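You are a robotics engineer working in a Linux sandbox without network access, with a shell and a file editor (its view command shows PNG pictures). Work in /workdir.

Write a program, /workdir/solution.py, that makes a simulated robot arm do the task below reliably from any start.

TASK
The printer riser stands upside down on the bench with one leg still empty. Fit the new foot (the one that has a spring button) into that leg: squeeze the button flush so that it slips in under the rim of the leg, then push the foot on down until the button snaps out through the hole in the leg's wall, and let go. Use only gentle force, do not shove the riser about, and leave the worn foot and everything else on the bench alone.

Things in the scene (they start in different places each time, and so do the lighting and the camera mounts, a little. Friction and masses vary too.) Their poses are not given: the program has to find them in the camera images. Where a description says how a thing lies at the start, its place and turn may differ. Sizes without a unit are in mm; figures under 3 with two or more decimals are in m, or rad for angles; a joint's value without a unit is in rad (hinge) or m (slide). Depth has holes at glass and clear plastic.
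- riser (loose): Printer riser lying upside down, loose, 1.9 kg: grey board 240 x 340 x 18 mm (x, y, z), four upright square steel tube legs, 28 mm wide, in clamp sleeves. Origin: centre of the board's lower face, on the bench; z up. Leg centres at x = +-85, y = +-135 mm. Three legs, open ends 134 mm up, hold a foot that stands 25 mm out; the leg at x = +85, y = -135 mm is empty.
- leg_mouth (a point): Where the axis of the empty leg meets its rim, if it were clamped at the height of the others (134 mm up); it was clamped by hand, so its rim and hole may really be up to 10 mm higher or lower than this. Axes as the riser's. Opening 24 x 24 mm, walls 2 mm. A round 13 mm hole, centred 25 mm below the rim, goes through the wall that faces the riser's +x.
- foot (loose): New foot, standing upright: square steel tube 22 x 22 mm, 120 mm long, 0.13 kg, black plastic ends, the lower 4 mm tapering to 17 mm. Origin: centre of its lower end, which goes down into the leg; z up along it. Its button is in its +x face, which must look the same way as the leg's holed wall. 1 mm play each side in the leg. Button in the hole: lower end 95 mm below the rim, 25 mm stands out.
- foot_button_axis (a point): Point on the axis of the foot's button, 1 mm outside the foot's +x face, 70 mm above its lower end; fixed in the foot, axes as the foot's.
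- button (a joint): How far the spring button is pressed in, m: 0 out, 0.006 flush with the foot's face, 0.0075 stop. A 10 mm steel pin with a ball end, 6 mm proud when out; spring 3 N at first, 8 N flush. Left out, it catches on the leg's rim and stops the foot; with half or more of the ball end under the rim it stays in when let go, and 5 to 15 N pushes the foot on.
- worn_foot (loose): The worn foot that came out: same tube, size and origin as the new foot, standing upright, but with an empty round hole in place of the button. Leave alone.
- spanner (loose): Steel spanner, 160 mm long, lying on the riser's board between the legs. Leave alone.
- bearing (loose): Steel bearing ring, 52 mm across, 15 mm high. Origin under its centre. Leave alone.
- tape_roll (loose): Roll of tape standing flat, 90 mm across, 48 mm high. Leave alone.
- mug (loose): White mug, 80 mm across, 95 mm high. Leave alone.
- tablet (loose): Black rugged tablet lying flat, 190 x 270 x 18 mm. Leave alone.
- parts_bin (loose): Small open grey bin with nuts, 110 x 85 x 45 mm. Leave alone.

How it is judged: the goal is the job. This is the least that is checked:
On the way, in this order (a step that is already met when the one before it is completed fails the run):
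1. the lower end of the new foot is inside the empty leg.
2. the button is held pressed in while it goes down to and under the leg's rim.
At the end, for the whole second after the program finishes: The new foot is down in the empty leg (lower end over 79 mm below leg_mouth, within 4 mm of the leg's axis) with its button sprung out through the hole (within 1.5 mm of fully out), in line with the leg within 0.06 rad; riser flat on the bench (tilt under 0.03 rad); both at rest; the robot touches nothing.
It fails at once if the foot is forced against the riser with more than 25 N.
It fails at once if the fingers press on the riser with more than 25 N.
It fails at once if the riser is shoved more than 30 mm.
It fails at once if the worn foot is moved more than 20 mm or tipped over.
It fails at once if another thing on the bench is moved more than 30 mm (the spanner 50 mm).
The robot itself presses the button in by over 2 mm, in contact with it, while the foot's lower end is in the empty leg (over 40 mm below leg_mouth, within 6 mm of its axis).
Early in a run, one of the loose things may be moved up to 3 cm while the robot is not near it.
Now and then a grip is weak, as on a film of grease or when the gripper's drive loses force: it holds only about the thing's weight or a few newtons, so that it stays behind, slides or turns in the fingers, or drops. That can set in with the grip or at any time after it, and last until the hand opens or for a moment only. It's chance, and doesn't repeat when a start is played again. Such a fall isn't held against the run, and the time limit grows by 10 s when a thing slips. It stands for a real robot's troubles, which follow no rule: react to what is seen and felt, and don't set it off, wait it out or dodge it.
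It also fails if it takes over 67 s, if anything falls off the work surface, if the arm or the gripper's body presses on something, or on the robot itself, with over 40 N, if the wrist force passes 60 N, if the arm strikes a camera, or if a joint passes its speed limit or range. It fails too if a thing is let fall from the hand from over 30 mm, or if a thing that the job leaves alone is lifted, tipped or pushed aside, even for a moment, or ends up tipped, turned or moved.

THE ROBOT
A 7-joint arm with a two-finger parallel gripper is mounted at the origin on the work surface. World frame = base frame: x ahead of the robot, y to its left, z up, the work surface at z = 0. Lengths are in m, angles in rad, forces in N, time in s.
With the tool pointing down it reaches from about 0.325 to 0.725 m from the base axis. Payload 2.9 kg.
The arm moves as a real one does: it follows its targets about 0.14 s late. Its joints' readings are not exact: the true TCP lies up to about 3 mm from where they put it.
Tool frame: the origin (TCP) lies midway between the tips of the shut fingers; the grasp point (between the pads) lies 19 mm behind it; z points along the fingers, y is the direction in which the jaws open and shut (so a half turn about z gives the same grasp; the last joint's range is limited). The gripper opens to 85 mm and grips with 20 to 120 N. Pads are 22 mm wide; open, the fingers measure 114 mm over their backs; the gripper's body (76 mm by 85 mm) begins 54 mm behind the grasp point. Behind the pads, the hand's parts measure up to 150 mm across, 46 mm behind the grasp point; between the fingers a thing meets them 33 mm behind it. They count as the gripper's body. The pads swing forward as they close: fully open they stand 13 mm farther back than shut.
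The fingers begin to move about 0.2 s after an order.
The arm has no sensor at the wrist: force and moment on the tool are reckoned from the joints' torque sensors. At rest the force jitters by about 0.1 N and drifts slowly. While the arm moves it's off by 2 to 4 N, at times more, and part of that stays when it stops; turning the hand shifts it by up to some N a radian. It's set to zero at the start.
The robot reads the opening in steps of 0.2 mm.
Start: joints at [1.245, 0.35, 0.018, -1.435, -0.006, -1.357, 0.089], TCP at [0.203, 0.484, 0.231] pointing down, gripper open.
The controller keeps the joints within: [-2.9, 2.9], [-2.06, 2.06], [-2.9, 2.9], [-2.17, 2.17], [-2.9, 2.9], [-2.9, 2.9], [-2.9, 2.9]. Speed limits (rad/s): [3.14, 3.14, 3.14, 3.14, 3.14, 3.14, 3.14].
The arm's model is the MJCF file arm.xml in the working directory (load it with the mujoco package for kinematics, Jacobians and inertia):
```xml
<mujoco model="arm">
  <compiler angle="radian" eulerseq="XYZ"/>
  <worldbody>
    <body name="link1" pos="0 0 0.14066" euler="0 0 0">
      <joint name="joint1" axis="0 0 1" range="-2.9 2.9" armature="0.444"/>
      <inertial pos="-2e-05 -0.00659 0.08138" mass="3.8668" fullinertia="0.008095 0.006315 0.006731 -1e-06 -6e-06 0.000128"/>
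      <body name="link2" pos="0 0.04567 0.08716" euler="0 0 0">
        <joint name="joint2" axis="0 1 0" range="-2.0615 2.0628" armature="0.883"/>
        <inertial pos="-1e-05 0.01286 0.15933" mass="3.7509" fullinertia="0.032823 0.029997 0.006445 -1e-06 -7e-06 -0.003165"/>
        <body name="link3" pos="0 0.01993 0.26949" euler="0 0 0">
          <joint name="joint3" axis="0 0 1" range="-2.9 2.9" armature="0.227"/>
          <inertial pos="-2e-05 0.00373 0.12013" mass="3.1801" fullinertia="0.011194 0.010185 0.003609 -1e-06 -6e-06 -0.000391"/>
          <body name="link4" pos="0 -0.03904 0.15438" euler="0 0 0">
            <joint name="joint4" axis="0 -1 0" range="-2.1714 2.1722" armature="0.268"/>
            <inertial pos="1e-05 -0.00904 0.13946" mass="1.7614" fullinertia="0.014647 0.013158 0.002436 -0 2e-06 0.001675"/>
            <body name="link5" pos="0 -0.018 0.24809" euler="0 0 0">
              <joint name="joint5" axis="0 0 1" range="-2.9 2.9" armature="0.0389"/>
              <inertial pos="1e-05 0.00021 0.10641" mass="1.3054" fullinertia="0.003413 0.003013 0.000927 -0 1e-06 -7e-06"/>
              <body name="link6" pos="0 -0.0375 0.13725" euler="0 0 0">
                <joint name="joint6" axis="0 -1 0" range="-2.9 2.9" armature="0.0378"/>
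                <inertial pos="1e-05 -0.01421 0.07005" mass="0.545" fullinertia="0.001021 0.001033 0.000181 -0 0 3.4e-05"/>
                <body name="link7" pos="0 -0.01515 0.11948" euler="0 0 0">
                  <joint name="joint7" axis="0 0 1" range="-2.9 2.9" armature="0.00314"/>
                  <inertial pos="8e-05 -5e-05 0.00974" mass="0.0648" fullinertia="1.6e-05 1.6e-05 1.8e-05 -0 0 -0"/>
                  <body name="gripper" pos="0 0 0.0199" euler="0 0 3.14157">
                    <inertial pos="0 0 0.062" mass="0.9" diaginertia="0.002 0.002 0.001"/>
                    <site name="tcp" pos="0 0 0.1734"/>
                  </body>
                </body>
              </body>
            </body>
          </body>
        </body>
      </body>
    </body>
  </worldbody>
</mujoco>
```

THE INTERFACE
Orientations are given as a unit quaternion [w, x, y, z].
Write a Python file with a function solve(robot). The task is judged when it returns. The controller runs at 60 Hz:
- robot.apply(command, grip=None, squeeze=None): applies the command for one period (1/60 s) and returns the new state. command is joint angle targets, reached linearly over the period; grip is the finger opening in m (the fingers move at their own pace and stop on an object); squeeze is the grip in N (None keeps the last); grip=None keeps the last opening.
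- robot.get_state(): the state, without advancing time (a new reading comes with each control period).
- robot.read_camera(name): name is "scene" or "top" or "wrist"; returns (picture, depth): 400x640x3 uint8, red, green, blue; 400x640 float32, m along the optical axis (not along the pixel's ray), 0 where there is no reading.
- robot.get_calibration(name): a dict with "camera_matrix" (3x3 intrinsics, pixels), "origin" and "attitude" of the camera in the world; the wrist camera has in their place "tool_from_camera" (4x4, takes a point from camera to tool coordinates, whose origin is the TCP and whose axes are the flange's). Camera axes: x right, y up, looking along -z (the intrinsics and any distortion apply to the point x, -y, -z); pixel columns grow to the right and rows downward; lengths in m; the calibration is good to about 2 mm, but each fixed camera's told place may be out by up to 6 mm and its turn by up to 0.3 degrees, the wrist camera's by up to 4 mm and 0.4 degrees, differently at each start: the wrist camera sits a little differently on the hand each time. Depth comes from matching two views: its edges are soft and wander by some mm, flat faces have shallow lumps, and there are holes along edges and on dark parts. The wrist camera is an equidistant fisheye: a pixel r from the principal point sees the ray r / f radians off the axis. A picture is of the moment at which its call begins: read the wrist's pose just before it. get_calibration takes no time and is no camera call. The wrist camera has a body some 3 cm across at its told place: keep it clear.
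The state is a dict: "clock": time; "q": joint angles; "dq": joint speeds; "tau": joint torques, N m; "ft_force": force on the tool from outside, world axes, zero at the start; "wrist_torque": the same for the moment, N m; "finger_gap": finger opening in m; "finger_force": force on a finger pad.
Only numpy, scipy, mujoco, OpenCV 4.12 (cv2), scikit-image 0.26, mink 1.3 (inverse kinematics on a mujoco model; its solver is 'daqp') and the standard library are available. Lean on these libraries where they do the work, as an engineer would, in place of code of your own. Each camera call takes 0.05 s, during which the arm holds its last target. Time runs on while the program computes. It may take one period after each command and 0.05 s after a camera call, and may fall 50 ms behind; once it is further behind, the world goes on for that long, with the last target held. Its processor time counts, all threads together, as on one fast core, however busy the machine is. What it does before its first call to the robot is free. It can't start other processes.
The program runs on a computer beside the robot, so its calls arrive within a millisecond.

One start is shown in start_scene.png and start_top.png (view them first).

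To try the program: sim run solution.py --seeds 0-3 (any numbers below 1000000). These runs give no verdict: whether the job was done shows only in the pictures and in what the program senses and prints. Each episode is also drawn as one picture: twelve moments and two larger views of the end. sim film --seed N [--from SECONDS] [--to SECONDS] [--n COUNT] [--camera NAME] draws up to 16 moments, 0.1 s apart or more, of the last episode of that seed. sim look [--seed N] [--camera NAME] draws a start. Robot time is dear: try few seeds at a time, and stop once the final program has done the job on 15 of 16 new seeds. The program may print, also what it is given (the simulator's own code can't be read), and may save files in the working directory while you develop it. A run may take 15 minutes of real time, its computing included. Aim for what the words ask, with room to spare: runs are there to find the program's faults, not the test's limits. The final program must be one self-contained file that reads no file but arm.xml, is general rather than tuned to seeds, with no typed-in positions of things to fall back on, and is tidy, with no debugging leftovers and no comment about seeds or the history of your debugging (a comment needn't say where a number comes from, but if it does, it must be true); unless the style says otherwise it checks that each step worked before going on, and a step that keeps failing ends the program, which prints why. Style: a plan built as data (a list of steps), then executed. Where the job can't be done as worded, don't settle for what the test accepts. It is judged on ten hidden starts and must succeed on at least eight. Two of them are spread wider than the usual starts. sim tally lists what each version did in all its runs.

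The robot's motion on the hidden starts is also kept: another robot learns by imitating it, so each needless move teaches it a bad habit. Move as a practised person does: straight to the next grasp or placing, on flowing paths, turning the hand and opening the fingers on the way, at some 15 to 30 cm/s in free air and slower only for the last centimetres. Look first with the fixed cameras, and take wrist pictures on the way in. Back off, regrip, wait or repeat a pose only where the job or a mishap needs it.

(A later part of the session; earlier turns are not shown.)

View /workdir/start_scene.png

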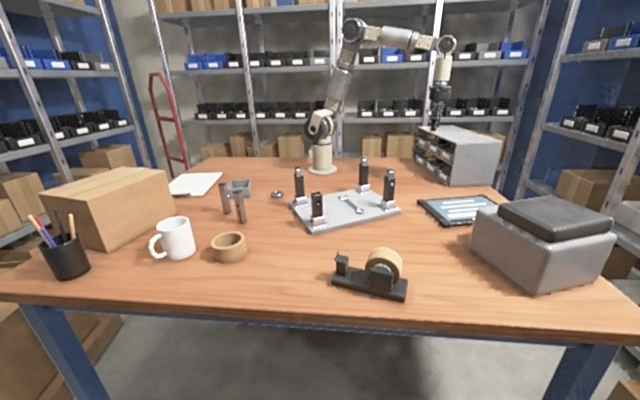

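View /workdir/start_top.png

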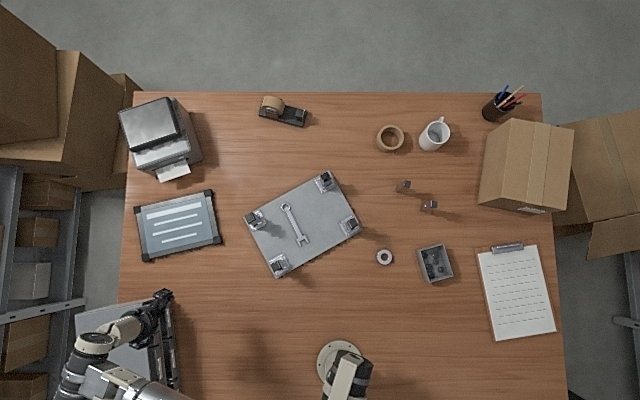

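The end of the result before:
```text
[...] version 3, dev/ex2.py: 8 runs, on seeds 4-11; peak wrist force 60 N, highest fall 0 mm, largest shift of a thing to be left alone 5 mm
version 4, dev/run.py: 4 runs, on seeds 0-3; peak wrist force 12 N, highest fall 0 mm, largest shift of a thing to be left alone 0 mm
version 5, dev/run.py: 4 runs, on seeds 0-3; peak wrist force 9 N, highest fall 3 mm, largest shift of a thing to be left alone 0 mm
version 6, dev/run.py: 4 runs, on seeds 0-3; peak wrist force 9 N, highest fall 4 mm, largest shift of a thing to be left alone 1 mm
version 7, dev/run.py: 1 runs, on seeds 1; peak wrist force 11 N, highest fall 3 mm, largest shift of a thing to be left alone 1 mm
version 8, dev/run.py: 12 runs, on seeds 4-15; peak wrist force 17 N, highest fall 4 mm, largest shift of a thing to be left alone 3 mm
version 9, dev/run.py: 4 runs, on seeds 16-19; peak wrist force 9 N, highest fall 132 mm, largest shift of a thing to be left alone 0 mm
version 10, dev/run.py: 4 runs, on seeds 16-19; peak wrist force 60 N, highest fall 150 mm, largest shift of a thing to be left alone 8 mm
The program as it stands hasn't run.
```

```bash
cd /workdir && cat dev/ld.py dev/plot.py; ls -lt data | head -20; ls /tmp/bash_jobs.*/ | wc -l; grep -l SLID /tmp/bash_jobs.*/*/stdout | xargs ls -lt | head
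```

```text
import pickle,glob,numpy as np,cv2
def starts(): return [pickle.load(open(f,'rb')) for f in sorted(glob.glob('/workdir/data/start_*.pkl'))]
from scipy.spatial.transform import Rotation as Rot
def camT(c):
    T=np.eye(4); q=c['attitude']; T[:3,:3]=Rot.from_quat([*q[1:],q[0]]).as_matrix(); T[:3,3]=c['origin']; return T
def cloud(depth,c):
    K=c['camera_matrix']; v,u=np.mgrid[:400,:640]
    P=np.stack([(u-K[0,2])/K[0,0]*depth,-(v-K[1,2])/K[1,1]*depth,-depth],-1)
    T=camT(c); return P@T[:3,:3].T+T[:3,3]
def hm(z,ok,lo=-0.01,hi=0.17):
    im=cv2.applyColorMap(np.clip((z-lo)/(hi-lo)*255,0,255).astype(np.uint8),cv2.COLORMAP_TURBO); im[~ok]=0; return im
def up(im,k): return cv2.resize(im,None,fx=k,fy=k,interpolation=cv2.INTER_NEAREST)
def wproj(P,T,cal):
    C=T@cal['tool_from_camera']; p=(np.asarray(P)-C[:3,3])@C[:3,:3]; x,y,z=p[...,0],-p[...,1],-p[...,2]
    r=np.hypot(x,y); th=np.arctan2(r,z); K=cal['camera_matrix']
    return np.stack([K[0,0]*th*x/r+K[0,2],K[1,1]*th*y/r+K[1,2]],-1)
def wcloud(d,T,cal):
    K=cal['camera_matrix']; v,u=np.mgrid[:400,:640]; a=(u-K[0,2])/K[0,0]; b=(v-K[1,2])/K[1,1]; th=np.hypot(a,b); k=np.tan(th)/th
    C=T@cal['tool_from_camera']; return np.stack([a*k*d,-b*k*d,-d],-1)@C[:3,:3].T+C[:3,3]
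def crop(im,uv,h):
    u,v=np.round(uv).astype(int); p=np.pad(im,((300,300),(300,300))+((0,0),)*(im.ndim-2)); u=np.clip(u,-200,840);v=np.clip(v,-200,600); return p[v+300-h:v+300+h,u+300-h:u+300+h]
import mujoco
_m=mujoco.MjModel.from_xml_path('/workdir/arm.xml'); _d=mujoco.MjData(_m)
def fk(q):
    _d.qpos[:]=q; mujoco.mj_kinematics(_m,_d); T=np.eye(4); T[:3,:3]=_d.site_xmat[0].reshape(3,3); T[:3,3]=_d.site_xpos[0]; return T
def run(tag): return pickle.load(open(f'/workdir/data/run_{tag}.pkl','rb'))
def wp(D): return [p for p in D['pics'] if p['name']=='wrist']
def gam(im): return (255*(im[...,::-1]/255.)**.7).astype(np.uint8)
np.set_printoptions(suppress=True,linewidth=220)

def run(tag):
    D=dict(log=[],pics=[],job={}); f=open(f'/workdir/data/run_{tag}.pkl','rb')
    try:
        while True:
            k,v=pickle.load(f)
            if k in('log','pics'): D[k].append(v)
            else: D[k]=v
    except (EOFError,pickle.UnpicklingError): return D

def run(tag):
    D=dict(log=[],pics=[],job={})
    for fn in sorted(glob.glob(f'/workdir/data/run_{tag}.pkl*')):
        f=open(fn,'rb')
        try:
            while True:
                k,v=pickle.load(f)
                if k in('log','pics'): D[k].append(v)
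                else: D[k]=v
        except (EOFError,pickle.UnpicklingError): pass
    return D
import sys
from ld import *
def panel(t,ys,lo,hi,title,W=950,H=200):
    im=np.full((H,W,3),255,np.uint8); X=lambda v:((v-t[0])/(t[-1]-t[0])*(W-50)+45); Y=lambda v:(H-10-(np.clip(v,lo,hi)-lo)/(hi-lo)*(H-20))
    for s in np.arange(np.ceil(t[0]),t[-1]): cv2.line(im,(int(X(s)),0),(int(X(s)),H),(230,230,230)); cv2.putText(im,'%d'%s,(int(X(s)),H-1),0,.35,(0,0,0))
    for v in np.linspace(lo,hi,7): cv2.line(im,(45,int(Y(v))),(W,int(Y(v))),(220,220,220)); cv2.putText(im,'%.1f'%v,(0,int(Y(v))+4),0,.38,(0,0,0))
    for y,c in zip(ys,[(0,0,220),(0,160,0),(220,0,0),(0,0,0)]): cv2.polylines(im,[np.c_[X(t),Y(y)].astype(np.int32)],False,c,1,cv2.LINE_AA)
    cv2.putText(im,title,(50,12),0,.45,(0,0,0)); return im
cols=[]
for a in sys.argv[1:]:
    tag,t0,t1=a.split(':'); D=run(tag); L=[l for l in D['log'] if float(t0)<=l['clock']<=float(t1)]; t=np.array([l['clock'] for l in L])
    P=np.array([fk(l['q'])[:3,3] for l in L])*1e3; C=np.array([fk(l['qc'])[:3,3] for l in L])*1e3; F=np.array([l['ft_force'] for l in L]); F-=F[:10].mean(0)
    ref=np.median(C,0); rim=D['job'].get('rim',0)*1e3
    cols.append(np.vstack([panel(t,[P[:,2]-rim,[l['finger_gap']*1e3 for l in L],[l['finger_force'] for l in L]],-10,110,tag+' z-rim, gap, pad force'),
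      panel(t,[P[:,0]-ref[0],P[:,1]-ref[1],C[:,0]-ref[0],C[:,1]-ref[1]],-3,3,'x y  cmd x(blue) cmd y(black)'),panel(t,F.T,-12,24,'force',H=260)]))
if len(cols)%2: cols.append(cols[0]*0)
cv2.imwrite('../pics/a.png',np.vstack([np.hstack(cols[i:i+2]) for i in range(0,len(cols),2)]))
total 1527348
-rw-r--r-- 1 agent agent 30964694 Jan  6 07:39 run_0.37986.pkl++
-rw-r--r-- 1 agent agent 40347919 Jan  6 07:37 run_0.37986.pkl+
-rw-r--r-- 1 agent agent 14690661 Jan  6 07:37 run_0.38430.pkl++
-rw-r--r-- 1 agent agent 40404938 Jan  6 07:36 run_0.38430.pkl+
-rw-r--r-- 1 agent agent  9139555 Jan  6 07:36 run_0.36694.pkl+
-rw-r--r-- 1 agent agent 41519509 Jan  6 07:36 run_0.37986.pkl
-rw-r--r-- 1 agent agent 41524906 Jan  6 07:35 run_0.36694.pkl
-rw-r--r-- 1 agent agent 38035852 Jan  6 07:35 run_0.35719.pkl
-rw-r--r-- 1 agent agent 41441336 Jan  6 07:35 run_0.38430.pkl
-rw-r--r-- 1 agent agent 14772082 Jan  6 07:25 run_0.35370.pkl+
-rw-r--r-- 1 agent agent 41553417 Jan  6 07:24 run_0.35370.pkl
-rw-r--r-- 1 agent agent 12958228 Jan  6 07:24 run_0.37744.pkl+
-rw-r--r-- 1 agent agent  9240164 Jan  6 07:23 run_0.38057.pkl+
-rw-r--r-- 1 agent agent 31063483 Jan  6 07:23 run_0.36587.pkl+
-rw-r--r-- 1 agent agent 41542130 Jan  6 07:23 run_0.37744.pkl
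-rw-r--r-- 1 agent agent 41508194 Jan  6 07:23 run_0.38057.pkl
-rw-r--r-- 1 agent agent 18379266 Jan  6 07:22 run_0.35325.pkl+
-rw-r--r-- 1 agent agent 41471787 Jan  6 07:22 run_0.36587.pkl
-rw-r--r-- 1 agent agent 21992827 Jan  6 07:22 run_0.37824.pkl+
1
total 832
drwxr-xr-x 2 agent agent   4096 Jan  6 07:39 pics
drwxr-xr-x 2 agent agent   4096 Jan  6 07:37 data
-rw-r--r-- 1 agent agent  64955 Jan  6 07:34 solution.py
drwxr-xr-x 2 agent agent   4096 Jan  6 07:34 dev
-rw-r--r-- 1 agent agent   2418 Jan  1  1970 arm.xml
-rw-r--r-- 1 agent agent 381320 Jan  1  1970 start_scene.png
-rw-r--r-- 1 agent agent 381980 Jan  1  1970 start_top.png
```

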